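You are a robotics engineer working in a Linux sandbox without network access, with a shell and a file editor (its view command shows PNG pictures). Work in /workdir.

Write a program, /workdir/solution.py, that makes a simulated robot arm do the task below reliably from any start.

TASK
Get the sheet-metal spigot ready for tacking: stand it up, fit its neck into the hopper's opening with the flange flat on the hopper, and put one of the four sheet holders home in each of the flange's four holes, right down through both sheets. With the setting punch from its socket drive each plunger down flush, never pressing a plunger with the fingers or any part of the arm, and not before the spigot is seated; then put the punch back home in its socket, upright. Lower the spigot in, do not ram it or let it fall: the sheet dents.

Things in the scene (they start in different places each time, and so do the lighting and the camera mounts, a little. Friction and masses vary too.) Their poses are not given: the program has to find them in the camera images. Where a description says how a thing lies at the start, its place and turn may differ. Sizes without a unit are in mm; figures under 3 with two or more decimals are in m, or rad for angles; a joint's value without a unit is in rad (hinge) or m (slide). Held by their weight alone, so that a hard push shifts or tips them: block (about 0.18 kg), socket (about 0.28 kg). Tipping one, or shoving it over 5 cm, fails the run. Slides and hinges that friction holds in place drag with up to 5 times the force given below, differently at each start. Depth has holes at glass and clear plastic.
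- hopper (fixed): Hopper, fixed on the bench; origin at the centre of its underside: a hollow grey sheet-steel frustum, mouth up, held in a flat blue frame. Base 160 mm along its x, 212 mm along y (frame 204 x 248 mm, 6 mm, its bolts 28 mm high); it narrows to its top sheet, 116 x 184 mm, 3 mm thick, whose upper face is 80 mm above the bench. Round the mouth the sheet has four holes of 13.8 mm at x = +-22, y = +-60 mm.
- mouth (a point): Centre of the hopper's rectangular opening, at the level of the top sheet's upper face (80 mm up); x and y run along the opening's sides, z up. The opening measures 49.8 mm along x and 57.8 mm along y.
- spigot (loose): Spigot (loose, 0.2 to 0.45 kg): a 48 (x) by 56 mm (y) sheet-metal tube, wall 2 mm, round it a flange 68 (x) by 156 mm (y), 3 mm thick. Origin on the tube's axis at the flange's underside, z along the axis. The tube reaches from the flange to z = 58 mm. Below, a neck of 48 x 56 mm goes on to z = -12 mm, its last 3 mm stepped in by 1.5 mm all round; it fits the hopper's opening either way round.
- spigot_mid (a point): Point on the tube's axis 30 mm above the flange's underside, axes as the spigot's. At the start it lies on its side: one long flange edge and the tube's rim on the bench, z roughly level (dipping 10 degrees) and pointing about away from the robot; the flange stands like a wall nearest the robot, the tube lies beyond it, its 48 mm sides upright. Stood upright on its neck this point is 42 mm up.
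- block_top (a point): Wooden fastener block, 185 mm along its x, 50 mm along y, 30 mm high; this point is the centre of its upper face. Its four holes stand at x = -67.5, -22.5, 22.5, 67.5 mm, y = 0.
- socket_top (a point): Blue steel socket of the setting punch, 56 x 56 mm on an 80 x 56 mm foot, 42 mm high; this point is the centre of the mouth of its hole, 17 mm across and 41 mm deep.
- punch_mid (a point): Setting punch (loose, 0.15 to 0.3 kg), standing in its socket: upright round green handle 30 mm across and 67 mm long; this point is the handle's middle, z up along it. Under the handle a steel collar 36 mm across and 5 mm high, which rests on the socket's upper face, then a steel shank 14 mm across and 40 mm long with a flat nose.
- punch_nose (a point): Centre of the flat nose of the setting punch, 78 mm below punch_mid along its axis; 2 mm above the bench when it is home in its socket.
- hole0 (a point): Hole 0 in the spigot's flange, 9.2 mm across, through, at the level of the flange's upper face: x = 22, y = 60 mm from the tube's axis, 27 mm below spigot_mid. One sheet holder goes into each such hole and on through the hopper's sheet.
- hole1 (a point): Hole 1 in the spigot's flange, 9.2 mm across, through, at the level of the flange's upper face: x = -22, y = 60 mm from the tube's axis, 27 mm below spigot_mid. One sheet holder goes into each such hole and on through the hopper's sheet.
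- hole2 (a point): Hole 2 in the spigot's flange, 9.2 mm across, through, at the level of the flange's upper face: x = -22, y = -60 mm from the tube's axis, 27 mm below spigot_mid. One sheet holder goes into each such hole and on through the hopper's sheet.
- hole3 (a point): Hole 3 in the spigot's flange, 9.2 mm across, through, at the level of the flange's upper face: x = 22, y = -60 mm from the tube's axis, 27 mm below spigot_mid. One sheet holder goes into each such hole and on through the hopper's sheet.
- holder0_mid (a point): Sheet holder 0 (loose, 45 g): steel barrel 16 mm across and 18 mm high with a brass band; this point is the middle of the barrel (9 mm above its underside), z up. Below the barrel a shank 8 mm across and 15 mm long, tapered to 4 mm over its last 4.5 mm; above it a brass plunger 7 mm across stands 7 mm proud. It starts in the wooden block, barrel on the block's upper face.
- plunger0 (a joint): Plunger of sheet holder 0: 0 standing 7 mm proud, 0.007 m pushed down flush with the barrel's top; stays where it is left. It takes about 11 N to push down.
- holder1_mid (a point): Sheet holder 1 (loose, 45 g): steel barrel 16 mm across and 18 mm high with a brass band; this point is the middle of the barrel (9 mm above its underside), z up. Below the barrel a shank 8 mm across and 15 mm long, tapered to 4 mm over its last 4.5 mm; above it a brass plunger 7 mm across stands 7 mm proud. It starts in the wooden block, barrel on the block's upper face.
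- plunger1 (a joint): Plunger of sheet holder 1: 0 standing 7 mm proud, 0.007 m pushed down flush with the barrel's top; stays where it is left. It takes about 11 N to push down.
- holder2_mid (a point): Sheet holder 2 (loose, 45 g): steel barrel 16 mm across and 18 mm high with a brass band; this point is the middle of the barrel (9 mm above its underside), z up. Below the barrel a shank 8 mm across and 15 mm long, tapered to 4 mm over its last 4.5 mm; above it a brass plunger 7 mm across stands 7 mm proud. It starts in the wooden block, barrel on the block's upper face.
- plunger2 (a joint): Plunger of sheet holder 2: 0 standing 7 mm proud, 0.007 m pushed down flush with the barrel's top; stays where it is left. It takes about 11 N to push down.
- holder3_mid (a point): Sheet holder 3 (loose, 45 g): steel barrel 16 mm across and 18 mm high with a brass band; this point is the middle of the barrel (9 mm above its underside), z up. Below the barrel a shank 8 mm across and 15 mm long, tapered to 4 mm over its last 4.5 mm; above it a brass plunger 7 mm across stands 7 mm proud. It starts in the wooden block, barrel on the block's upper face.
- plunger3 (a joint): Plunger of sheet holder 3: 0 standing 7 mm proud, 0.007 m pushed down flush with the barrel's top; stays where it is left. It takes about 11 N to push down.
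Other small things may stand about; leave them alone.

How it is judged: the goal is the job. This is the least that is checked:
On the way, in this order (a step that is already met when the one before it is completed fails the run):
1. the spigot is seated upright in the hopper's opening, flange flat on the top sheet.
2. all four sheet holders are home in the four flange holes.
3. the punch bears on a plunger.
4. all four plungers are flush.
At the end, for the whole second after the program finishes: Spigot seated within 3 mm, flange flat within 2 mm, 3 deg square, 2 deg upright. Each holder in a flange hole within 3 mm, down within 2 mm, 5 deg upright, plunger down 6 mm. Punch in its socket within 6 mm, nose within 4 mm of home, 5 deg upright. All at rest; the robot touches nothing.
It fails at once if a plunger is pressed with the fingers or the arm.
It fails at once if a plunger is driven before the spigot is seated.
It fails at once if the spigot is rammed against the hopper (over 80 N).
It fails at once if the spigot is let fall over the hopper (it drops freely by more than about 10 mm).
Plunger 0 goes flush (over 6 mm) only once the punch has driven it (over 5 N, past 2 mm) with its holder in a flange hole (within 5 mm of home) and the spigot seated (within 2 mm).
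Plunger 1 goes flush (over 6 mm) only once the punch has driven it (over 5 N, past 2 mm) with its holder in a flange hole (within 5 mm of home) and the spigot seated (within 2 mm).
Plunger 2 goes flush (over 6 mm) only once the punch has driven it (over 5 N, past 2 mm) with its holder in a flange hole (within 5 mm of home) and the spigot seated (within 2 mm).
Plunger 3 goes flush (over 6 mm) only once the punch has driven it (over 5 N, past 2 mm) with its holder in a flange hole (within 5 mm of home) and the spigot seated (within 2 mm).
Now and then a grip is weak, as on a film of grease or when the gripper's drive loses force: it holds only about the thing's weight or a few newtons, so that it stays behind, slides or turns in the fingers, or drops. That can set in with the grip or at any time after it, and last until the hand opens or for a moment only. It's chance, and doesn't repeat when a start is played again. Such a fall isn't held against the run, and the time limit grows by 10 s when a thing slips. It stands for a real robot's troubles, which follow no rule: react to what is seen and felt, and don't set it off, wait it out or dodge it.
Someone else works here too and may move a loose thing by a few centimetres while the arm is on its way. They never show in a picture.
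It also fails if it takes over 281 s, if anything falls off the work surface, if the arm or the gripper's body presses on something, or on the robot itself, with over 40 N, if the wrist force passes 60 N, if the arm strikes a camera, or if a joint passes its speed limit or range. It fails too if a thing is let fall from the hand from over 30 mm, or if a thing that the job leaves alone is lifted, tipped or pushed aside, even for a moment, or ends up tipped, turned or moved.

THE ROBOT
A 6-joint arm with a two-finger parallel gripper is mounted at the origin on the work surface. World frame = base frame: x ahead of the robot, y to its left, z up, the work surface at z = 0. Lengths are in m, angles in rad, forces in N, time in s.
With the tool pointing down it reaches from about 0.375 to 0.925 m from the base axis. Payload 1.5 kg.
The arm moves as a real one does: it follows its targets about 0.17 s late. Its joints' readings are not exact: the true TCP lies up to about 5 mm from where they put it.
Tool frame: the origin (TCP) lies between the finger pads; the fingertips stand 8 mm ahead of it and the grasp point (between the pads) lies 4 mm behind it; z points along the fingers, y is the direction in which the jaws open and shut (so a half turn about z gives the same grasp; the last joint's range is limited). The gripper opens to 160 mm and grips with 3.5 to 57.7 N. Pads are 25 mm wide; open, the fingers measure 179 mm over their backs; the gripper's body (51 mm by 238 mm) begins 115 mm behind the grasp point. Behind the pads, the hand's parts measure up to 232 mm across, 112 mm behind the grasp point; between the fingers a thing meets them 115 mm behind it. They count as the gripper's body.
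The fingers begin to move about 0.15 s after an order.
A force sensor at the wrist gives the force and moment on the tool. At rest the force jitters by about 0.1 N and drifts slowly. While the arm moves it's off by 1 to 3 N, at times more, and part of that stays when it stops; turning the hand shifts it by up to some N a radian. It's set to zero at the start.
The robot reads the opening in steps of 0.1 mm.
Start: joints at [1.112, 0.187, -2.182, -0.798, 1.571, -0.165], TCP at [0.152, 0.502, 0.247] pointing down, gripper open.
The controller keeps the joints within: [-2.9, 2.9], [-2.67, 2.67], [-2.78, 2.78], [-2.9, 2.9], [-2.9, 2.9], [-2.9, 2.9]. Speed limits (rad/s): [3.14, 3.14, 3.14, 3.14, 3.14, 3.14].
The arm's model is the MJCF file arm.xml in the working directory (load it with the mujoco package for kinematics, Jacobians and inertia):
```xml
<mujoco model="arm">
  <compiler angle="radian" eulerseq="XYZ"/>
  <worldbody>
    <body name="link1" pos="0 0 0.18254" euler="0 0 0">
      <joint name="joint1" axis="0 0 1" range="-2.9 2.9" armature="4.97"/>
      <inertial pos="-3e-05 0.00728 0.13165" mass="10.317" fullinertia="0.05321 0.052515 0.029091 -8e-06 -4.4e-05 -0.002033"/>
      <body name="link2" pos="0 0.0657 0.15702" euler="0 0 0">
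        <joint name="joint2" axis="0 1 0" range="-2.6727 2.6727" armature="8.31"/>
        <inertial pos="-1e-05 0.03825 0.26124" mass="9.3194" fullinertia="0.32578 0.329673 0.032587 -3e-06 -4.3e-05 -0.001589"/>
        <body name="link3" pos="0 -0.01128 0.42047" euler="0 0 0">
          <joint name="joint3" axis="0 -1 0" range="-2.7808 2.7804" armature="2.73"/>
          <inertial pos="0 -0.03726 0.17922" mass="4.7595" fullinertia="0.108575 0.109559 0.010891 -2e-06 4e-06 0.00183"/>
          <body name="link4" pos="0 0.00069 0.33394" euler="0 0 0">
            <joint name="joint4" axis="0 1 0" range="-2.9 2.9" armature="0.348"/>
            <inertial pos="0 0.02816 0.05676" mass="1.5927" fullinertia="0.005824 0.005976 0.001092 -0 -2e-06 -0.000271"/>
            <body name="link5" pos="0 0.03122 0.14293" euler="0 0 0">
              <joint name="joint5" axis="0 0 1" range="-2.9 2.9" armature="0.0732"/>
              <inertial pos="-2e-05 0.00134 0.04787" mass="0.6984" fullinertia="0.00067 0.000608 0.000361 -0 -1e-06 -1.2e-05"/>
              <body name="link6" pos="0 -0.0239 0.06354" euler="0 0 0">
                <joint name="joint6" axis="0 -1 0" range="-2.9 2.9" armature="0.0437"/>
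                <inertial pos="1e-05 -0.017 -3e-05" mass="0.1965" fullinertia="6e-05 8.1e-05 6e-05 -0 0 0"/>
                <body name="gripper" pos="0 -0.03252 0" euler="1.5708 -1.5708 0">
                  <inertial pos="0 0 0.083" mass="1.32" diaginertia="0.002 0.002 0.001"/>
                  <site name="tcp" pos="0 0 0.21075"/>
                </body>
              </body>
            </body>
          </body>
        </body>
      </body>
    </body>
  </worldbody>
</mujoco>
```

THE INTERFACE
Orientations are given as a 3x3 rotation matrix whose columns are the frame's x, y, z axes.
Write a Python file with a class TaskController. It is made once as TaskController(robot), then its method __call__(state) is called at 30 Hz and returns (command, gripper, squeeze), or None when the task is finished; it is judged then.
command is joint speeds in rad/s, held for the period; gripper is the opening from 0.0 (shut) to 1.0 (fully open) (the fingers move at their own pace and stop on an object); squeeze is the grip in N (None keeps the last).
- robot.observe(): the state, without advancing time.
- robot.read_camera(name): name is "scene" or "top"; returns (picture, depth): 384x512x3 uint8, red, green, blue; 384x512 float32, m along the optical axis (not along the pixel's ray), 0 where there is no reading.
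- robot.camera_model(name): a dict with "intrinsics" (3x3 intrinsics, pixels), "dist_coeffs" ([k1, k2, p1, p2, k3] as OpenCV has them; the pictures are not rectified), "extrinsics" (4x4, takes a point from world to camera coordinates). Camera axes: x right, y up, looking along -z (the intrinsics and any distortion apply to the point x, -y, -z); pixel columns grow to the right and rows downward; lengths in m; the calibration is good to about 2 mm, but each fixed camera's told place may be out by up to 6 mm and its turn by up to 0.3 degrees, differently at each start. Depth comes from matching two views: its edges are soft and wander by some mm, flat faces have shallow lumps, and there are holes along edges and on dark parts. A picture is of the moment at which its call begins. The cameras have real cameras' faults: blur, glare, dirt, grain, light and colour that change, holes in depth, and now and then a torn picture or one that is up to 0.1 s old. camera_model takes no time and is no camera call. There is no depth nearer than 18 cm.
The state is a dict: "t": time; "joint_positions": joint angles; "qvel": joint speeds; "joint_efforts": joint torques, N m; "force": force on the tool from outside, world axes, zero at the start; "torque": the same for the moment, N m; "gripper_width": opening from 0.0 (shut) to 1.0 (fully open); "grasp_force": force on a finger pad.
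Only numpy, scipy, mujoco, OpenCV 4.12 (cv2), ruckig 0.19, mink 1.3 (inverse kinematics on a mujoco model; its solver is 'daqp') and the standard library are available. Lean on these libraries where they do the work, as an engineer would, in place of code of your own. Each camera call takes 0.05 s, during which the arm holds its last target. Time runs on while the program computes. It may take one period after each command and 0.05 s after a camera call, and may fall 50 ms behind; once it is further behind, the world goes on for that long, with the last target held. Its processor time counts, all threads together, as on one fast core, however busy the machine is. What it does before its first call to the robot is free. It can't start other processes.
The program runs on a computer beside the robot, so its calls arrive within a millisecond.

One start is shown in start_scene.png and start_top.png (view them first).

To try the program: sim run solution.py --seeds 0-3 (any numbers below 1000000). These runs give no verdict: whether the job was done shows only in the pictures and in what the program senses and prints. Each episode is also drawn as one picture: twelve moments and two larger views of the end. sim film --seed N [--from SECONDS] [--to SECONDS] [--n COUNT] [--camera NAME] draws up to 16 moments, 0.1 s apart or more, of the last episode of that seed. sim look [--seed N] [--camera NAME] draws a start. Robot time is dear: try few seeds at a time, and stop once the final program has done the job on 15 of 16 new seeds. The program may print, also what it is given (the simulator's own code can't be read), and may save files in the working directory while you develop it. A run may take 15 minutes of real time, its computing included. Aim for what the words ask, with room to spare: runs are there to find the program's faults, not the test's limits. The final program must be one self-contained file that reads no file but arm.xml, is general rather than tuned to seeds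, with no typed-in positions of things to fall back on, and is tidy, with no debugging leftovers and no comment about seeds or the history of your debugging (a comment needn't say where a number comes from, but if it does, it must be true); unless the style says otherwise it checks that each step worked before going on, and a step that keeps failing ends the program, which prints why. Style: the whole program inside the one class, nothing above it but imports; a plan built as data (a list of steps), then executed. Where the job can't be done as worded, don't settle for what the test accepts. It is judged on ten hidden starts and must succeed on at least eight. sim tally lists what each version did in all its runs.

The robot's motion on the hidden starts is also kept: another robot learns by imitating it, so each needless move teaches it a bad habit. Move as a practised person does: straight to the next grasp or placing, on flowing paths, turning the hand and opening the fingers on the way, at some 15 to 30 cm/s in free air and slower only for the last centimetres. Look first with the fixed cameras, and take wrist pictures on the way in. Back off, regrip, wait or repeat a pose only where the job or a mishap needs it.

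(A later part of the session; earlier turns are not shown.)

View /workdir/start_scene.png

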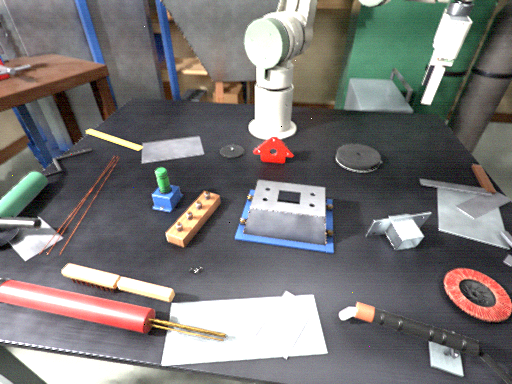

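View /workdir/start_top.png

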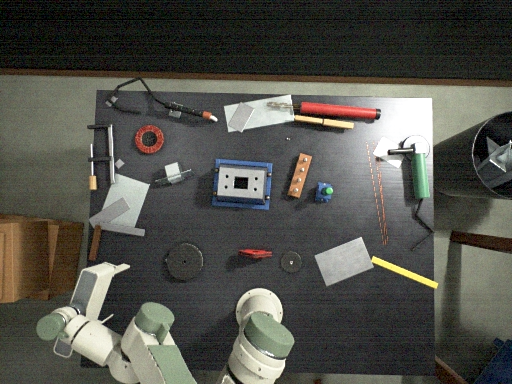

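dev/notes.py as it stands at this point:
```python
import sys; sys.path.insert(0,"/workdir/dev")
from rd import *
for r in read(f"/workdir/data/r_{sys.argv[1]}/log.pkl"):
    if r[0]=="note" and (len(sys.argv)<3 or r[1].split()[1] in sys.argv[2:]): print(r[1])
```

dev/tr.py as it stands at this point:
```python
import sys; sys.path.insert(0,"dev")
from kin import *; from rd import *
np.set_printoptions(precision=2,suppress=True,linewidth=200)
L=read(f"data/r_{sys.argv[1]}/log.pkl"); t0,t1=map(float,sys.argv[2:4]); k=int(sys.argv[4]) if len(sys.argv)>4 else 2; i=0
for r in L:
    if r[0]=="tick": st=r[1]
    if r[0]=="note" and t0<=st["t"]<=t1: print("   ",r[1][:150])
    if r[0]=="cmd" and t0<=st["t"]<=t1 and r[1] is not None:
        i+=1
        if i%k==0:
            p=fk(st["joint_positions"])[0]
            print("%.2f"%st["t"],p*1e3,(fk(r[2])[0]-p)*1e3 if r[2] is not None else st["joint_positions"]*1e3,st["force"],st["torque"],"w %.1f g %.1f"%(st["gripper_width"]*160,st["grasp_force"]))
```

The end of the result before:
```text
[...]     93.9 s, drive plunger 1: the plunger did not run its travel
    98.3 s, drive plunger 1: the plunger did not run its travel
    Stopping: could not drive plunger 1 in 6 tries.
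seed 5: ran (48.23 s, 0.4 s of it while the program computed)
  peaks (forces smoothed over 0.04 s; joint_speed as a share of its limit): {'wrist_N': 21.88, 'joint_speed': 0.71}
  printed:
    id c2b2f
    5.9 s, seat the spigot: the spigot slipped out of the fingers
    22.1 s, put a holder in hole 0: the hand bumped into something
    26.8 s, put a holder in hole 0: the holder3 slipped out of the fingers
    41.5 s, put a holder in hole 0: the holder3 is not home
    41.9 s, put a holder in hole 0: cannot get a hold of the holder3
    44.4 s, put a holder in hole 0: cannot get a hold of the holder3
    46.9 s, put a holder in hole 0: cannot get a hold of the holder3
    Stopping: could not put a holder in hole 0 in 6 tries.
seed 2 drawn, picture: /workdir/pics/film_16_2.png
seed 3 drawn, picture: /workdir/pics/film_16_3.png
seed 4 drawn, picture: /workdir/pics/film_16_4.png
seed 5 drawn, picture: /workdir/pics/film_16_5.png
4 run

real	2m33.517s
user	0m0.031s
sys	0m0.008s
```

```bash
cd /workdir && for i in 3a5b0 c2b2f; do echo == $i; python dev/notes.py $i | cut -c1-230; done
```

```bash
cd /workdir && python dev/notes.py 357ca | cut -c1-200 | head -90; python dev/tr.py 357ca 31 33.3 2;  python dev/tr.py 59e45 58.8 60 2
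```

```text
== 3a5b0
0.47 find hopper 0.31061566
0.63 find spigot 0.14426327
0.80 find block 0.22416501
0.97 find punch 0.23127086
1.30 hop 0.000 0.015 [0.   0.03 0.   0.3  0.   2.43 1.87 0.7 ]
3.70 aim [-32.09  14.99 -35.27]
4.03 moved spigot 0.04721114 0.007400289
4.20 aim [1.04 2.69 0.04]
5.33 grip spigot 55.766 49.983
5.33 offset spigot [ 0.2   0.17  1.01 -0.88 -0.62  0.66]
5.33 fetched spigot 55.000 [ 0.07  0.92 -1.45 -0.08  1.92  0.37] [ 0.12  1.37 -1.89 -2.61  1.27  0.22]
5.33 hop 0.025 0.010 [0.   0.53 0.24 0.63 0.12 2.48 2.13 0.59]
8.50 aim [ 3.   -0.41 -0.  ]
10.37 lower spigot -0.278 [-0.84 -0.39  2.56]
10.37 felt spigot [-0.05 -0.02 -0.28  0.    0.    0.  ]
10.57 hop 0.040 0.001 [0.   0.61 0.28 0.55 0.22 2.07 1.54 0.94]
12.84 aim [  0.13  -0.1  -50.09]
13.18 moved block 0.20454168 0.156002
13.26 aim [ 0.54 -0.08  0.08]
14.39 grip holder1 14.632 20.000
14.39 offset holder1 [-0.59 -0.52  0.95  1.17 -1.88 -0.03]
14.39 fetched holder1 0.000 [-0.67  0.81 -2.02 -1.27  1.57 -0.42] [ 0.08  0.86 -1.57 -0.86  1.57  0.33]
14.50 hop 0.055 0.010 [0.   0.55 0.25 0.89 0.16 2.29 1.8  0.82]
17.53 aim [ 0.1   0.02 -0.  ]
19.27 lower holder1 4.169 [0.3  0.23 3.49]
20.40 moved block 0.22568727 0.15563591
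20.73 moved socket 0.17596406 0.07207987
20.77 in_seat holder1 [-0.26  0.08 -0.11 -0.36 -0.37]
20.77 hop 0.000 0.010 [0.   0.03 0.   0.3  0.   2.3  1.73 0.7 ]
22.96 aim [  0.14  -0.11 -50.13]
23.29 moved block 0.21381429 0.13998793
23.38 aim [ 0.24 -0.01  0.08]
24.51 grip holder0 14.632 20.000
24.51 offset holder0 [-0.62 -0.38  0.92  1.1  -1.64  0.06]
24.51 fetched holder0 0.000 [-0.65  0.85 -1.87 -1.16  1.57 -0.4 ] [ 0.1   0.8  -1.72 -0.95  1.57  0.35]
24.54 hop 0.055 0.010 [0.   0.55 0.25 0.89 0.16 2.29 1.79 0.82]
26.43 moved block 0.1432111 0.11646691
26.76 moved socket 0.18225048 0.028285995
26.79 in_seat holder0 [ 0.08 -0.12 -0.21 -0.25 -0.22]
26.79 hop 0.000 0.015 [0.   0.03 0.   0.3  0.   0.6  0.04 0.7 ]
27.28 aim [  0.13  -0.1  -50.13]
27.62 moved block 0.19761556 0.15182114
27.70 aim [0.36 0.24 0.08]
28.83 grip holder0 14.632 20.000
28.83 offset holder0 [-0.63 -0.43  0.94  1.06 -1.59 -0.06]
28.83 fetched holder0 0.000 [-0.65  0.85 -1.87 -1.16  1.57 -0.4 ] [ 0.1   0.8  -1.72 -0.95  1.57  0.35]
28.87 hop 0.055 0.010 [0.   0.55 0.25 0.89 0.16 2.29 1.79 0.82]
31.95 aim [-0.29  0.01 -0.  ]
34.35 lower holder0 -3.198 [0.64 0.03 4.09]
35.48 moved block 0.23520316 0.16063774
35.82 moved socket 0.19076173 0.028678115
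35.85 in_seat holder0 [-0.25 -0.19  0.07 -0.28 -0.24]
35.85 hop 0.000 0.005 [0.   0.03 0.   0.3  0.   2.27 1.71 0.7 ]
38.02 aim [  0.13  -0.11 -50.21]
38.36 moved block 0.21939212 0.16722651
38.44 aim [-0.51  0.33 -0.03]
39.58 grip holder2 14.632 20.000
39.58 offset holder2 [-0.45 -0.46  0.71  0.9  -1.23 -0.03]
39.58 fetched holder2 0.000 [-0.69  0.78 -2.16 -1.38  1.57 -0.44] [-0.08  0.79 -1.73 -0.96  1.57  0.17]
39.58 hop 0.000 0.008 [0.   0.55 0.25 0.3  0.2  1.91 1.75 0.45]
42.17 aim [ 0.13  0.17 -0.  ]
44.61 lower holder2 -3.329 [ 0.77 -0.08  4.26]
45.74 moved block 0.23835793 0.18541993
46.08 moved socket 0.18958871 0.04215194
46.11 in_seat holder2 [-0.29 -0.27 -0.3  -0.03  0.09]
46.11 hop 0.000 0.013 [0.   0.03 0.   0.3  0.   1.94 1.37 0.7 ]
47.95 aim [  0.12  -0.11 -50.28]
48.28 moved block 0.2442456 0.18721049
48.37 aim [-0.62  0.17 -0.01]
49.50 grip holder3 14.632 20.000
49.50 offset holder3 [-0.6  -0.47  0.75  1.05 -1.57  0.08]
49.50 fetched holder3 0.000 [-0.72  0.77 -2.3  -1.5   1.57 -0.47] [-0.07  0.74 -1.88 -1.05  1.57  0.18]
49.50 hop 0.000 0.008 [0.   0.55 0.25 0.3  0.2  1.89 1.73 0.45]
52.10 aim [ 0.12  0.06 -0.  ]
54.50 lower holder3 -3.159 [0.62 0.1  3.9 ]
55.63 moved block 0.24259147 0.18764235
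55.97 moved socket 0.19233146 0.03527285
56.00 in_seat holder3 [-0.31 -0.31 -0.31 -0.31  0.07]
56.00 hop 0.000 0.011 [0.   0.03 0.   0.3  0.   1.49 1.08 0.51]
57.38 aim [  0.33  -0.18 -90.31]
57.71 moved socket 0.2255042 0.05845537
57.79 aim [0.08 0.12 0.13]
59.12 grip punch 28.987 54.996
59.12 offset punch [-0.6  -0.46  0.97  1.29 -1.56 -0.01]
59.12 fetched punch 0.000 [-0.49  0.81 -1.9  -1.14  1.57 -0.25] [ 0.08  0.75 -1.55 -0.73  1.57  0.33]
59.12 hop 0.025 0.008 [0.   0.91 0.41 0.63 0.45 1.92 1.9  0.59]
62.14 aim [ 0.05 -0.24 -0.  ]
64.84 press 7.245 12.344 12.6:-0 10.5:0 8.8:0 7.6:0 6.5:1 5.3:0 4.0:0 3.7:3 3.6:6 3.5:10 3.3:12 2.5:13 1.6:12 0.9:12 0.2:12 -0.5:13 -1.2:12 -1.9:12 -2.6:12 -3.3:12 -3.4:14 -3.5:15 -3.5:17 -3.5:18 -3.6:20
64.84 felt punch [ 0.76  0.06 -3.53  0.    0.   -0.  ]
64.84 fetched punch 0.046 [ 0.08  0.75 -1.55 -0.74  1.57  0.33] [ 0.1   0.69 -1.7  -0.82  1.57  0.35]
64.84 hop 0.000 0.003 [0.   0.46 0.21 0.3  0.26 0.6  0.5  0.45]
66.38 fetched punch 0.046 [ 0.08  0.69 -1.52 -0.65  1.57  0.33] [ 0.1   0.69 -1.7  -0.82  1.57  0.35]
66.38 hop 0.000 0.015 [0.   0.03 0.   0.3  0.   0.58 0.19 0.48]
67.44 moved socket 0.20552172 0.07754879
67.51 aim [-0.14  0.12 -0.  ]
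69.78 press 1.677 7.831 12.8:-0 10.5:-0 8.9:-1 7.8:-0 6.7:-0 6.2:2 5.7:3 5.4:6 1.9:1 -1.1:2 -1.2:2 -1.3:3 -1.5:4 -1.8:5 -2.0:6 -2.4:8 -2.6:10 -2.8:11 -3.0:12 -3.1:14 -3.3:15
71.04 fetched punch 0.045 [ 0.1   0.63 -1.67 -0.73  1.57  0.35] [-0.5   0.82 -1.91 -1.15  1.57 -0.25]
71.04 hop 0.025 0.011 [0.   0.03 0.   0.44 0.   1.92 1.22 0.88]
73.63 moved socket 0.16505519 0.051804166
73.70 aim [ 0.52 -0.49 -0.  ]
75.93 lower punch 2.138 [ 0.76 -0.5   4.15]
77.27 moved block 0.12752476 0.09700045
77.60 moved socket 0.15301313 0.04229802
77.63 in_seat punch [0.14]
77.67 in_seat gain 0.007843927
77.67 hop 0.000 0.015 [ 0.    0.03  0.    0.3   0.    0.42 -0.12  0.67]
78.00 aim [  0.36  -0.19 -90.31]
78.33 moved socket 0.23112589 0.093967214
78.42 aim [ 0.02  0.3  -0.07]
79.75 grip punch 28.987 54.997
79.75 offset punch [-0.48 -0.42  0.79  1.25 -1.22 -0.01]
79.75 fetched punch 0.000 [-0.5   0.81 -1.9  -1.15  1.57 -0.24] [ 0.1   0.69 -1.7  -0.81  1.57  0.35]
79.75 hop 0.025 0.008 [0.   0.91 0.41 0.63 0.45 1.92 1.9  0.59]
82.70 moved socket 0.22750992 0.093977734
82.77 aim [-0.04  0.51 -0.  ]
85.10 press 2.391 7.940 12.6:0 10.5:0 8.7:0 7.7:-0 6.6:0 5.3:0 4.0:-0 2.9:-0 1.7:-0 0.8:-0 0.2:0 -0.5:0 -1.2:-0 -2.0:-0 -2.7:0 -3.1:1 -3.4:2 -3.8:4 -4.2:5 -4.6:7 -4.9:9
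86.37 fetched punch 0.062 [ 0.1   0.63 -1.66 -0.72  1.57  0.35] [ 0.1   0.68 -1.7  -0.81  1.57  0.35]
86.37 hop 0.000 0.015 [ 0.    0.03  0.    0.3   0.    0.34 -0.02  0.45]
87.17 moved socket 0.21590012 0.06513891
87.23 aim [-0.13 -0.03 -0.  ]
89.53 press 2.877 12.344 12.3:-0 10.1:0 8.6:-0 7.8:0 6.5:0 5.1:0 4.0:0 2.7:0 1.5:0 0.7:-0 0.0:0 -0.6:0 -1.4:0 -2.1:0 -2.8:0 -3.3:1 -3.7:2 -4.0:3 -4.3:5 -4.7:7 -5.1:9
90.80 fetched punch 0.391 [ 0.1   0.63 -1.66 -0.71  1.57  0.35] [ 0.1   0.68 -1.69 -0.8   1.57  0.35]
90.80 hop 0.000 0.015 [ 0.    0.03  0.    0.3   0.    0.34 -0.02  0.45]
91.60 moved socket 0.24311663 0.08578772
91.67 aim [-0.19  0.01 -0.  ]
93.93 press 3.072 12.344 12.3:-0 10.2:-0 8.7:-0 7.6:-0 6.3:0 5.1:-0 3.9:0 2.7:-0 1.5:-0 0.6:-0 0.0:0 -0.7:-0 -1.4:-0 -2.1:-0 -2.8:-0 -3.4:0 -3.7:1 -4.1:2 -4.4:4 -4.9:6
95.20 fetched punch 0.705 [ 0.1   0.63 -1.65 -0.7   1.57  0.35] [ 0.1   0.68 -1.69 -0.79  1.57  0.35]
95.20 hop 0.000 0.015 [ 0.    0.03  0.    0.3   0.    0.34 -0.02  0.45]
96.00 moved socket 0.26109824 0.08483884
96.07 aim [-0.21 -0.02 -0.  ]
98.30 press 3.072 12.344 12.4:-0 10.2:-0 8.7:-0 7.7:0 6.4:-0 5.1:0 4.0:-0 2.7:-0 1.5:-0 0.7:-0 0.0:0 -0.6:-0 -1.3:-0 -2.1:-0 -2.8:0 -3.5:0 -3.8:1 -4.1:2 -4.5:4 -4.9:5
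== c2b2f
0.47 find hopper 0.29329395
0.63 find spigot 0.11738637
0.80 find block 0.25959575
0.97 find punch 0.18356672
1.30 hop 0.000 0.015 [0.   0.03 0.   0.3  0.   2.35 1.79 0.7 ]
3.64 aim [-30.43  23.41 -32.05]
3.98 moved spigot 0.047965482 0.017450124
4.14 aim [ 0.11  0.32 -0.23]
5.28 grip spigot 55.766 49.872
5.28 offset spigot [ 0.12  0.26  0.85 -0.88 -0.74  1.08]
5.28 fetched spigot 50.000 [ 0.02  0.88 -1.6  -0.16  2.07  0.47] [-0.15  1.31 -1.96 -2.57  1.59 -0.01]
5.28 hop 0.025 0.005 [0.   0.53 0.24 0.63 0.14 2.37 2.03 0.59]
7.28 moved block 0.27275243 0.18711185
7.61 moved socket 0.20973599 0.051885854
7.64 in_seat spigot [-0.31]
7.64 hop 0.000 0.015 [0.   0.03 0.   0.3  0.   2.89 2.53 0.45]
10.81 moved block 0.2680818 0.17782004
11.14 moved socket 0.22264603 0.055158183
11.18 in_seat spigot [-0.35]
11.44 fallen spigot [np.float32(0.13577865), -1.0, -1.0] [[-0.15  0.57  0.81  0.5 ]
 [ 0.1   0.82 -0.56  0.23]
 [-0.98  0.   -0.18  0.03]
 [ 0.    0.    0.    1.  ]]
11.47 leaning 0.0 [[-0.15  0.57  0.81  0.5 ]
 [ 0.1   0.82 -0.56  0.23]
 [-0.98  0.   -0.18  0.03]
 [ 0.    0.    0.    1.  ]]
11.64 hop 0.000 0.015 [0.   0.03 0.   0.3  0.   2.96 2.4  0.7 ]
14.55 aim [-32.1   21.07 -32.03]
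14.88 moved spigot 0.05349573 0.010961123
15.05 aim [-0.11  0.17 -0.13]
16.18 grip spigot 55.904 49.848
16.18 offset spigot [-0.09  0.07  0.67 -0.27 -0.73  0.01]
16.18 fetched spigot 50.000 [ 0.03  0.91 -1.52 -0.08  2.03  0.42] [-0.15  1.31 -1.96 -2.57  1.59 -0.01]
16.18 hop 0.025 0.005 [0.   0.53 0.24 0.63 0.13 2.44 2.09 0.59]
19.32 aim [ 2.57 -0.77 -0.  ]
21.12 lower spigot 0.203 [-0.57  0.16  3.21]
21.12 felt spigot [-0.05  0.    0.21 -0.    0.   -0.  ]
21.32 hop 0.025 0.001 [0.   0.61 0.28 0.44 0.21 2.16 1.67 0.88]
22.52 hop 0.000 0.015 [0.   0.65 0.29 0.3  0.25 2.11 1.8  0.7 ]
24.72 aim [  0.13  -0.14 -50.09]
25.05 moved block 0.23609607 0.17245692
25.13 aim [ 0.47 -0.11  0.23]
26.27 grip holder3 14.632 20.001
26.27 offset holder3 [-0.58 -0.6   0.75  1.7  -0.68  0.29]
26.27 fetched holder3 0.000 [-0.82  0.88 -1.79 -1.1   1.57 -0.69] [-0.06  0.84 -1.61 -0.88  1.57  0.07]
26.30 hop 0.055 0.011 [0.   0.55 0.25 0.89 0.15 2.39 1.88 0.82]
28.18 moved block 0.18975414 0.1476625
28.52 moved socket 0.20963418 0.043997377
28.55 in_seat holder3 [ 0.14 -0.38 -0.45 -0.07 -0.03]
28.55 hop 0.000 0.015 [0.   0.03 0.   0.3  0.   0.6  0.04 0.7 ]
29.03 aim [  0.14  -0.15 -50.1 ]
29.37 moved block 0.2598299 0.19189328
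29.45 aim [-0.24  0.22  0.15]
30.58 grip holder3 14.632 20.000
30.58 offset holder3 [-0.34 -0.45  0.62  1.15 -0.63  0.07]
30.58 fetched holder3 0.000 [-0.82  0.88 -1.79 -1.1   1.57 -0.7 ] [-0.06  0.84 -1.61 -0.88  1.57  0.07]
30.67 hop 0.055 0.011 [0.   0.55 0.25 0.89 0.15 2.39 1.88 0.82]
33.77 aim [ 0.84 -0.78 -0.  ]
36.20 lower holder3 -3.010 [0.92 0.02 3.3 ]
37.33 moved block 0.28577015 0.21412414
37.67 moved socket 0.20947823 0.04728448
37.70 in_seat holder3 [-0.32 -0.01 -0.08 -0.06 -0.03]
37.70 hop 0.000 0.012 [0.   0.03 0.   0.3  0.   2.8  2.44 0.45]
40.77 moved block 0.27353117 0.20022444
41.10 moved socket 0.20120198 0.0393631
41.13 in_seat holder3 [-0.32 -0.13 -0.29 -0.06 -0.03]
41.33 fallen holder3 [np.float32(0.08844109), np.float32(0.21524401), np.float32(0.021610158)] [[-0.    0.04 -1.    0.7 ]
 [-0.   -1.   -0.04 -0.06]
 [-1.    0.    0.    0.09]
 [ 0.    0.    0.    1.  ]]
42.77 moved block 0.27359182 0.20512514
43.10 moved socket 0.19742943 0.032058835
43.13 in_seat holder3 [-0.31 -0.1  -0.43 -0.07  0.02]
43.13 hop 0.000 0.015 [ 0.    0.03  0.    0.3   0.    0.3  -0.06  0.45]
43.70 moved block 0.27136013 0.19893336
44.03 moved socket 0.19101256 0.040027414
44.07 in_seat holder3 [-0.32 -0.1  -0.3  -0.05 -0.  ]
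44.27 fallen holder3 [np.float32(0.0995545), np.float32(0.2431932), np.float32(0.022695651)] [[-0.    0.06 -1.    0.7 ]
 [-0.   -1.   -0.06 -0.06]
 [-1.    0.    0.    0.09]
 [ 0.    0.    0.    1.  ]]
45.30 moved block 0.26368743 0.19471948
45.63 moved socket 0.21233189 0.049082953
45.67 in_seat holder3 [-0.32 -0.13 -0.27 -0.05 -0.03]
45.67 hop 0.000 0.015 [ 0.    0.03  0.    0.3   0.    0.3  -0.06  0.45]
46.23 moved block 0.27463898 0.19410746
46.57 moved socket 0.2146282 0.04063209
46.60 in_seat holder3 [-0.34 -0.11 -0.28 -0.05  0.01]
46.80 fallen holder3 [np.float32(0.087787725), np.float32(0.21658587), np.float32(0.057227615)] [[-0.    0.69 -0.73  0.72]
 [-0.   -0.73 -0.69 -0.06]
 [-1.    0.    0.    0.09]
 [ 0.    0.    0.    1.  ]]
```

```text
0.47 find hopper 0.3182993
0.63 find spigot 0.14143258
0.80 find block 0.24481131
0.97 find punch 0.1730685
1.79 set_down spigot [ 0.37  0.88 -1.51 -0.23  1.76  0.27] [ 0.87  0.96 -1.97 -0.84  0.51  2.15]
1.79 hop 0.000 0.015 [0.   0.03 0.   0.3  0.   2.02 1.46 0.7 ]
3.66 aim [-28.67  -1.16 -40.96]
3.99 moved spigot -0.0695836 0.035306912
4.69 find spigot 0.053272095
5.34 set_down spigot [ 0.4   0.93 -1.39 -0.07  1.78  0.25] [ 0.85  0.96 -2.01 -0.99  0.58  2.05]
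5.34 hop 0.000 0.015 [0.   0.5  0.23 0.3  0.3  0.46 0.33 0.54]
5.91 aim [-32.08  -2.2  -38.3 ]
6.24 moved spigot 0.007377974 -0.009296386
6.41 aim [-0.91 -0.09 -0.48]
7.54 grip spigot 56.042 49.538
7.54 offset spigot [-0.63 -0.22  0.79 -1.3  -0.59  0.45]
7.54 hop 0.025 0.002 [0.   0.53 0.24 0.52 0.19 1.86 1.58 0.59]
10.14 aim [-0.1   0.02 -0.  ]
11.04 lower spigot 0.367 [-0.93  0.59  2.57]
11.31 hop 0.000 0.014 [0.   0.61 0.28 0.3  0.31 1.16 1.12 0.45]
12.65 aim [  0.17   0.08 -50.04]
12.98 moved spigot 0.11002978 0.058233924
13.15 aim [ 2.51  0.72 -0.17]
14.28 grip spigot 55.766 50.000
14.28 offset spigot [-0.12  0.29  0.49 -0.58 -0.56 -0.09]
14.28 fetched spigot 0.000 [ 0.44  0.79 -2.23 -1.45  1.57  1.4 ] [-0.06  0.52 -2.5  -1.46  1.57 -0.11]
14.28 hop 0.025 0.015 [0.   0.53 0.24 0.63 0.21 1.62 1.36 0.59]
16.73 aim [ 0.26  0.21 -0.  ]
18.03 lower spigot 8.389 [ 0.62 -0.49  3.95]
19.73 lower spigot 8.106 [-0.   -0.2   3.37]
21.27 lower spigot 7.998 [2.98 1.38 3.48]
23.27 lower spigot -0.387 [-0.26  0.    2.89]
23.27 felt spigot [ 0.24  1.28 -0.38 -0.03  0.    0.01]
23.47 hop 0.012 0.000 [0.   0.61 0.28 0.34 0.26 1.68 1.3  0.79]
25.27 aim [  0.15  -0.09 -50.14]
25.60 moved block 0.17130536 0.12173055
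25.68 aim [ 0.76  0.2  -0.08]
26.82 grip holder0 14.632 20.000
26.82 offset holder0 [-0.43 -0.62  0.53  0.98 -0.56  0.11]
26.82 fetched holder0 0.000 [-0.55  0.82 -2.01 -1.27  1.57 -0.61] [ 0.07  0.56 -2.55 -1.54  1.57  0.02]
26.91 hop 0.055 0.008 [0.   0.55 0.25 0.89 0.2  1.9  1.45 0.82]
29.57 aim [ 0.25 -0.   -0.  ]
31.44 lower holder0 -0.002 [-0.79  0.06  3.64]
31.44 felt holder0 [ 0.06 -0.02  0.    0.   -0.   -0.  ]
31.79 hop 0.200 -0.000 [0.   0.61 0.28 0.55 0.24 1.92 1.42 0.93]
33.02 hop 0.000 0.015 [0.   0.65 0.29 0.3  0.27 1.86 1.57 0.7 ]
33.46 hop 0.000 0.015 [0.   0.65 0.29 0.3  0.27 1.86 1.57 0.7 ]
35.42 aim [  0.15  -0.11 -50.2 ]
35.76 moved block 0.24418658 0.18133597
35.84 aim [0.24 0.12 0.24]
36.98 grip holder1 14.632 20.000
36.98 offset holder1 [-0.43 -0.61  0.54  1.25 -0.55  0.15]
36.98 fetched holder1 0.000 [-0.62  0.79 -2.11 -1.34  1.57 -0.67] [ 0.07  0.58 -2.41 -1.42  1.57  0.02]
37.08 hop 0.055 0.007 [0.   0.55 0.25 0.89 0.2  1.9  1.45 0.82]
39.75 aim [ 0.07 -0.01 -0.  ]
42.12 lower holder1 -3.111 [0.78 0.02 3.59]
43.25 moved block 0.2526419 0.18465759
43.58 moved socket -0.020586755 0.110626414
43.68 find punch 0.17884864
43.98 in_seat holder1 [-0.26 -0.29  0.02 -0.42 -0.18]
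43.98 hop 0.000 0.013 [0.   0.03 0.   0.3  0.   2.34 1.98 0.45]
46.62 moved block 0.28719997 0.1898622
46.95 moved socket 0.090798035 0.028718794
46.98 in_seat holder1 [-0.29 -0.32 -0.   -0.3  -0.23]
47.18 fallen holder1 [np.float32(0.2770344), np.float32(0.033230606), np.float32(0.021468379)] [[-0.    0.71 -0.7   0.55]
 [-0.   -0.7  -0.71 -0.19]
 [-1.    0.    0.    0.01]
 [ 0.    0.    0.    1.  ]]
47.78 hop 0.012 0.011 [0.   0.03 0.   0.34 0.   3.44 2.8  0.79]
51.15 aim [  0.18  -0.09 -50.2 ]
51.65 aim [-0.24  0.09  0.05]
53.62 moved block 0.12656967 0.08266513
53.95 moved socket 0.03440032 0.02483026
53.98 in_seat holder1 [-0.14 -0.15 -0.02 -0.41 -0.34]
53.98 hop 0.000 0.015 [0.   0.03 0.   0.3  0.   1.82 1.46 0.45]
56.08 moved block 0.2244131 0.21912235
56.42 moved socket 0.08922002 0.03288561
56.45 in_seat holder1 [-0.28 -0.32  0.05 -0.22 -0.17]
56.45 hop 0.000 0.015 [0.   0.03 0.   0.3  0.   1.42 0.86 0.7 ]
57.78 aim [  0.17  -0.13 -50.23]
58.12 moved block 0.2053916 0.2224062
58.77 find block 0.19954267
58.90 hop 0.000 0.015 [0.   0.5  0.23 0.3  0.32 0.3  0.18 0.55]
59.46 aim [  0.16  -0.13 -50.21]
59.79 moved block 0.25350174 0.23380564
59.88 aim [0.31 0.21 0.13]
61.01 grip holder2 14.632 19.988
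61.01 offset holder2 [-0.32 -0.72  0.69  0.9  -1.13 -0.32]
61.01 fetched holder2 0.000 [-0.69  0.78 -2.19 -1.41  1.57 -0.74] [-0.2   0.56 -2.58 -1.57  1.57 -0.26]
61.01 hop 0.025 0.003 [0.   0.55 0.25 0.63 0.23 1.54 1.3  0.59]
31.04 [439.11 118.35 100.87] [-0.23  0.12 -2.08] [ 0.44 -1.87 -0.54] [-0.05  0.03 -0.03] w 14.6 g 20.0
31.11 [439.16 118.33 100.18] [-0.28  0.14 -2.12] [ 0.61 -1.63 -0.55] [-0.07  0.02 -0.  ] w 14.6 g 20.0
31.18 [439.22 118.36  99.5 ] [-0.34  0.11 -2.17] [ 0.19 -1.68 -0.62] [-0.06  0.03 -0.01] w 14.6 g 20.0
31.24 [439.26 118.36  98.79] [-0.38  0.11 -2.2 ] [ 0.44 -1.49 -0.52] [-0.06  0.03 -0.02] w 14.6 g 20.0
31.31 [439.22 118.37  98.05] [-0.34  0.11 -2.19] [ 0.31 -1.6  -0.77] [-0.05  0.03 -0.01] w 14.6 g 20.0
31.38 [439.22 118.34  97.3 ] [-0.34  0.13 -2.17] [ 0.54 -1.65 -0.78] [-0.04  0.01 -0.01] w 14.6 g 20.0
    31.44 lower holder0 -0.002 [-0.79  0.06  3.64]
    31.44 felt holder0 [ 0.06 -0.02  0.    0.   -0.   -0.  ]
31.44 [439.81 118.4   97.07] [-0.94  0.07 -0.2 ] [ 0.12 -1.94  3.02] [-0.08  0.16 -0.01] w 14.6 g 20.0
31.51 [440.54 118.47  96.97] [-1.67 -0.   -0.1 ] [-1.74 -1.64  9.38] [-0.07  0.6  -0.03] w 14.6 g 20.0
31.57 [440.53 118.49  97.05] [-1.66 -0.02 -0.18] [ 0.21 -1.69  4.85] [-0.06  0.07 -0.03] w 14.6 g 20.0
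31.64 [439.7  118.36  96.61] [-0.83  0.12  0.27] [ 0.68 -1.92 -0.06] [-0.09 -0.   -0.  ] w 19.0 g 0.0
    31.79 hop 0.200 -0.000 [0.   0.61 0.28 0.55 0.24 1.92 1.42 0.93]
31.79 [439.01 118.39  96.55] [-0.13  0.08  0.37] [ 0.22 -1.71 -0.3 ] [-0.05  0.03 -0.02] w 28.2 g 0.0
31.86 [438.93 118.39  96.6 ] [-0.05  0.09  1.43] [ 0.42 -1.69 -0.35] [-0.06  0.03 -0.03] w 28.6 g 0.0
31.93 [438.87 118.38  96.69] [-0.    0.1   4.62] [ 0.4  -1.68 -0.7 ] [-0.06  0.02 -0.01] w 28.6 g 0.0
31.99 [438.4  118.3   97.03] [0.46 0.17 9.73] [ 0.3  -1.84 -0.76] [-0.05  0.02 -0.03] w 28.6 g 0.0
32.06 [437.62 118.24  98.61] [ 1.29  0.11 14.98] [ 0.19 -1.71 -1.12] [-0.06  0.03 -0.01] w 28.6 g 0.0
32.12 [437.29 118.25 102.33] [ 1.83 -0.81 19.52] [ 0.1  -2.32 -0.93] [-0.05  0.04 -0.02] w 28.6 g 0.0
32.19 [437.73 118.25 108.25] [ 1.96 -3.23 23.79] [-0.12 -1.78 -0.63] [-0.05  0.01 -0.01] w 28.6 g 0.0
32.26 [437.76 118.17 115.36] [ 2.97 -7.59 27.78] [ 0.96 -1.17 -1.27] [-0.03  0.04 -0.01] w 28.6 g 0.0
32.33 [437.9  116.86 123.98] [  4.43 -13.09  29.56] [ 0.74 -1.6  -1.6 ] [-0.03  0.05 -0.  ] w 28.6 g 0.0
32.39 [438.74 113.95 134.13] [  5.81 -19.61  28.02] [-0.58 -1.69 -1.39] [ 0.01  0.04 -0.01] w 28.6 g 0.0
32.46 [440.3  109.53 144.83] [  7.09 -27.29  23.53] [-0.16 -0.02 -1.02] [ 0.4   0.08 -0.01] w 28.6 g 0.9
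32.52 [441.39 104.81 154.18] [  9.45 -37.32  17.2 ] [-2.94  3.99 -0.26] [ 1.58  0.66 -0.04] w 29.3 g 3.3
32.59 [443.59  99.7  162.43] [ 11.31 -49.46   9.44] [-7.29 12.81  7.28] [ 3.54  1.98 -0.11] w 30.5 g 8.1
32.66 [447.16  92.73 168.88] [-2.07  4.23 -2.99] [-13.48  23.1   20.24] [ 5.91  3.47 -0.11] w 30.6 g 14.5
32.73 [451.25  76.37 172.31] [-6.16 20.59 -6.42] [  3.23 -15.63   2.09] [-1.7  -0.07 -0.03] w 30.8 g 0.2
32.79 [449.17  82.88 169.92] [-4.09 14.08 -4.03] [ 0.8   2.54 -0.44] [ 0.21 -0.03 -0.01] w 31.7 g 0.0
32.86 [445.9   89.93 167.69] [-0.81  7.03 -1.8 ] [-0.3  -2.41 -0.53] [-0.19  0.06 -0.01] w 39.1 g 0.0
32.92 [444.57  94.32 166.33] [ 0.51  2.64 -0.43] [-0.46 -0.86 -0.72] [0.04 0.12 0.01] w 41.8 g 0.0
32.99 [444.93  95.64 166.16] [ 0.15  1.32 -0.27] [ 0.6  -2.19 -0.5 ] [-0.1  -0.01 -0.02] w 42.4 g 0.0
    33.02 hop 0.000 0.015 [0.   0.65 0.29 0.3  0.27 1.86 1.57 0.7 ]
33.06 [444.75  96.41 165.94] [-0.  0.  0.] [ 0.28 -1.44 -0.24] [-0.07  0.04 -0.01] w 42.7 g 0.0
33.12 [444.83  96.46 165.83] [-0.08 -0.05  0.1 ] [ 0.22 -1.67 -0.32] [-0.11  0.03 -0.01] w 42.7 g 0.0
33.19 [444.81  96.55 165.85] [-0.06 -0.13  0.08] [-0.08 -1.75 -0.47] [-0.1   0.04 -0.02] w 42.7 g 0.0
33.26 [444.81  96.47 165.83] [-0.06 -0.05  0.11] [ 0.37 -1.85 -0.18] [-0.1   0.03  0.01] w 47.1 g 0.0
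58.86 [655.91  21.29 161.01] [-3.05  0.03 -4.88] [-5.11 -0.31  9.11] [ 0.05  0.78 -0.03] w 29.1 g 55.0
58.92 [655.89  21.3  160.52] [-3.08  0.02 -4.86] [-5.28 -0.39  9.07] [ 0.07  0.78 -0.02] w 29.1 g 55.0
58.99 [655.87  21.28 160.04] [-3.1   0.04 -4.84] [-4.92 -0.8   9.18] [ 0.06  0.78 -0.03] w 29.1 g 55.0
59.06 [656.1   21.27 159.91] [-3.38  0.05 -5.18] [-4.97 -0.42 10.25] [ 0.05  0.86 -0.03] w 29.1 g 55.0
59.12 [656.45  21.21 159.91] [-3.78  0.11 -5.64] [-5.5  -0.48 12.07] [ 0.07  0.98 -0.04] w 29.1 g 55.0
59.19 [656.78  21.21 159.87] [-4.16  0.11 -6.07] [-5.69 -0.44 13.29] [ 0.09  1.02 -0.03] w 29.1 g 55.0
59.26 [657.1   21.16 159.84] [-4.55  0.16 -6.51] [-6.05 -0.38 14.69] [ 0.07  1.1  -0.04] w 29.1 g 55.0
59.33 [657.42  21.13 159.81] [-4.94  0.19 -6.94] [-6.23 -0.66 15.92] [ 0.08  1.15 -0.03] w 29.1 g 55.0
    59.39 press 7.146 12.268 12.6:-0 10.4:-0 8.6:-0 7.5:-0 7.1:2 6.9:6 6.9:11 6.3:13 5.0:13 3.8:12 2.5:12 1.4:12 0.6:12 -0.0:13 0.0:15 -0.1:16 -0.1:18
    59.39 felt punch [-0.83  0.07 -0.12  0.   -0.   -0.  ]
    59.39 fetched punch 0.120 [-0.1   0.59 -1.89 -0.92  1.57  0.14] [-0.09  0.53 -2.03 -0.99  1.57  0.15]
    59.39 hop 0.000 0.004 [0.   0.46 0.21 0.3  0.26 0.6  0.5  0.45]
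59.39 [657.72  21.13 159.75] [-5.28  0.19  0.05] [-6.63 -0.66 17.02] [ 0.1   1.23 -0.02] w 29.1 g 55.0
59.46 [657.96  21.1  159.77] [-5.52  0.23  1.01] [-5.93 -0.64 18.  ] [ 0.09  1.17 -0.03] w 29.1 g 55.0
59.52 [656.85  21.17 159.92] [-4.41  0.15  3.47] [-0.88 -0.89  7.29] [-0.03 -0.53 -0.03] w 29.1 g 55.0
59.59 [654.46  21.32 159.99] [-2.02  0.    7.07] [-1.47 -1.19  1.87] [-0.05 -0.23 -0.04] w 29.1 g 55.0
59.66 [651.96  21.56 160.1 ] [-0.  0. -0.] [-1.95 -1.32 -2.79] [-0.01 -0.02 -0.04] w 29.1 g 55.0
59.73 [650.33  21.64 161.35] [ 1.64 -0.08 -1.26] [-4.24 -1.11 -4.7 ] [-0.03  0.22 -0.02] w 29.1 g 55.0
59.79 [652.64  21.63 163.8 ] [-0.68 -0.06 -3.71] [-0.94 -0.39 -0.95] [ 0.02 -0.16 -0.03] w 29.1 g 55.0
59.86 [652.16  21.31 162.1 ] [-0.2   0.25 -2.01] [-2.63 -1.38 -2.5 ] [-0.09  0.05 -0.04] w 29.1 g 55.0
59.92 [651.5   21.56 160.15] [ 0.47  0.   -0.05] [-2.52 -0.89 -3.79] [-0.    0.01 -0.02] w 29.1 g 55.0
59.99 [652.08  21.42 160.23] [-0.12  0.14 -0.14] [-2.19 -1.06 -3.14] [-0.03 -0.02 -0.03] w 29.1 g 55.0
```

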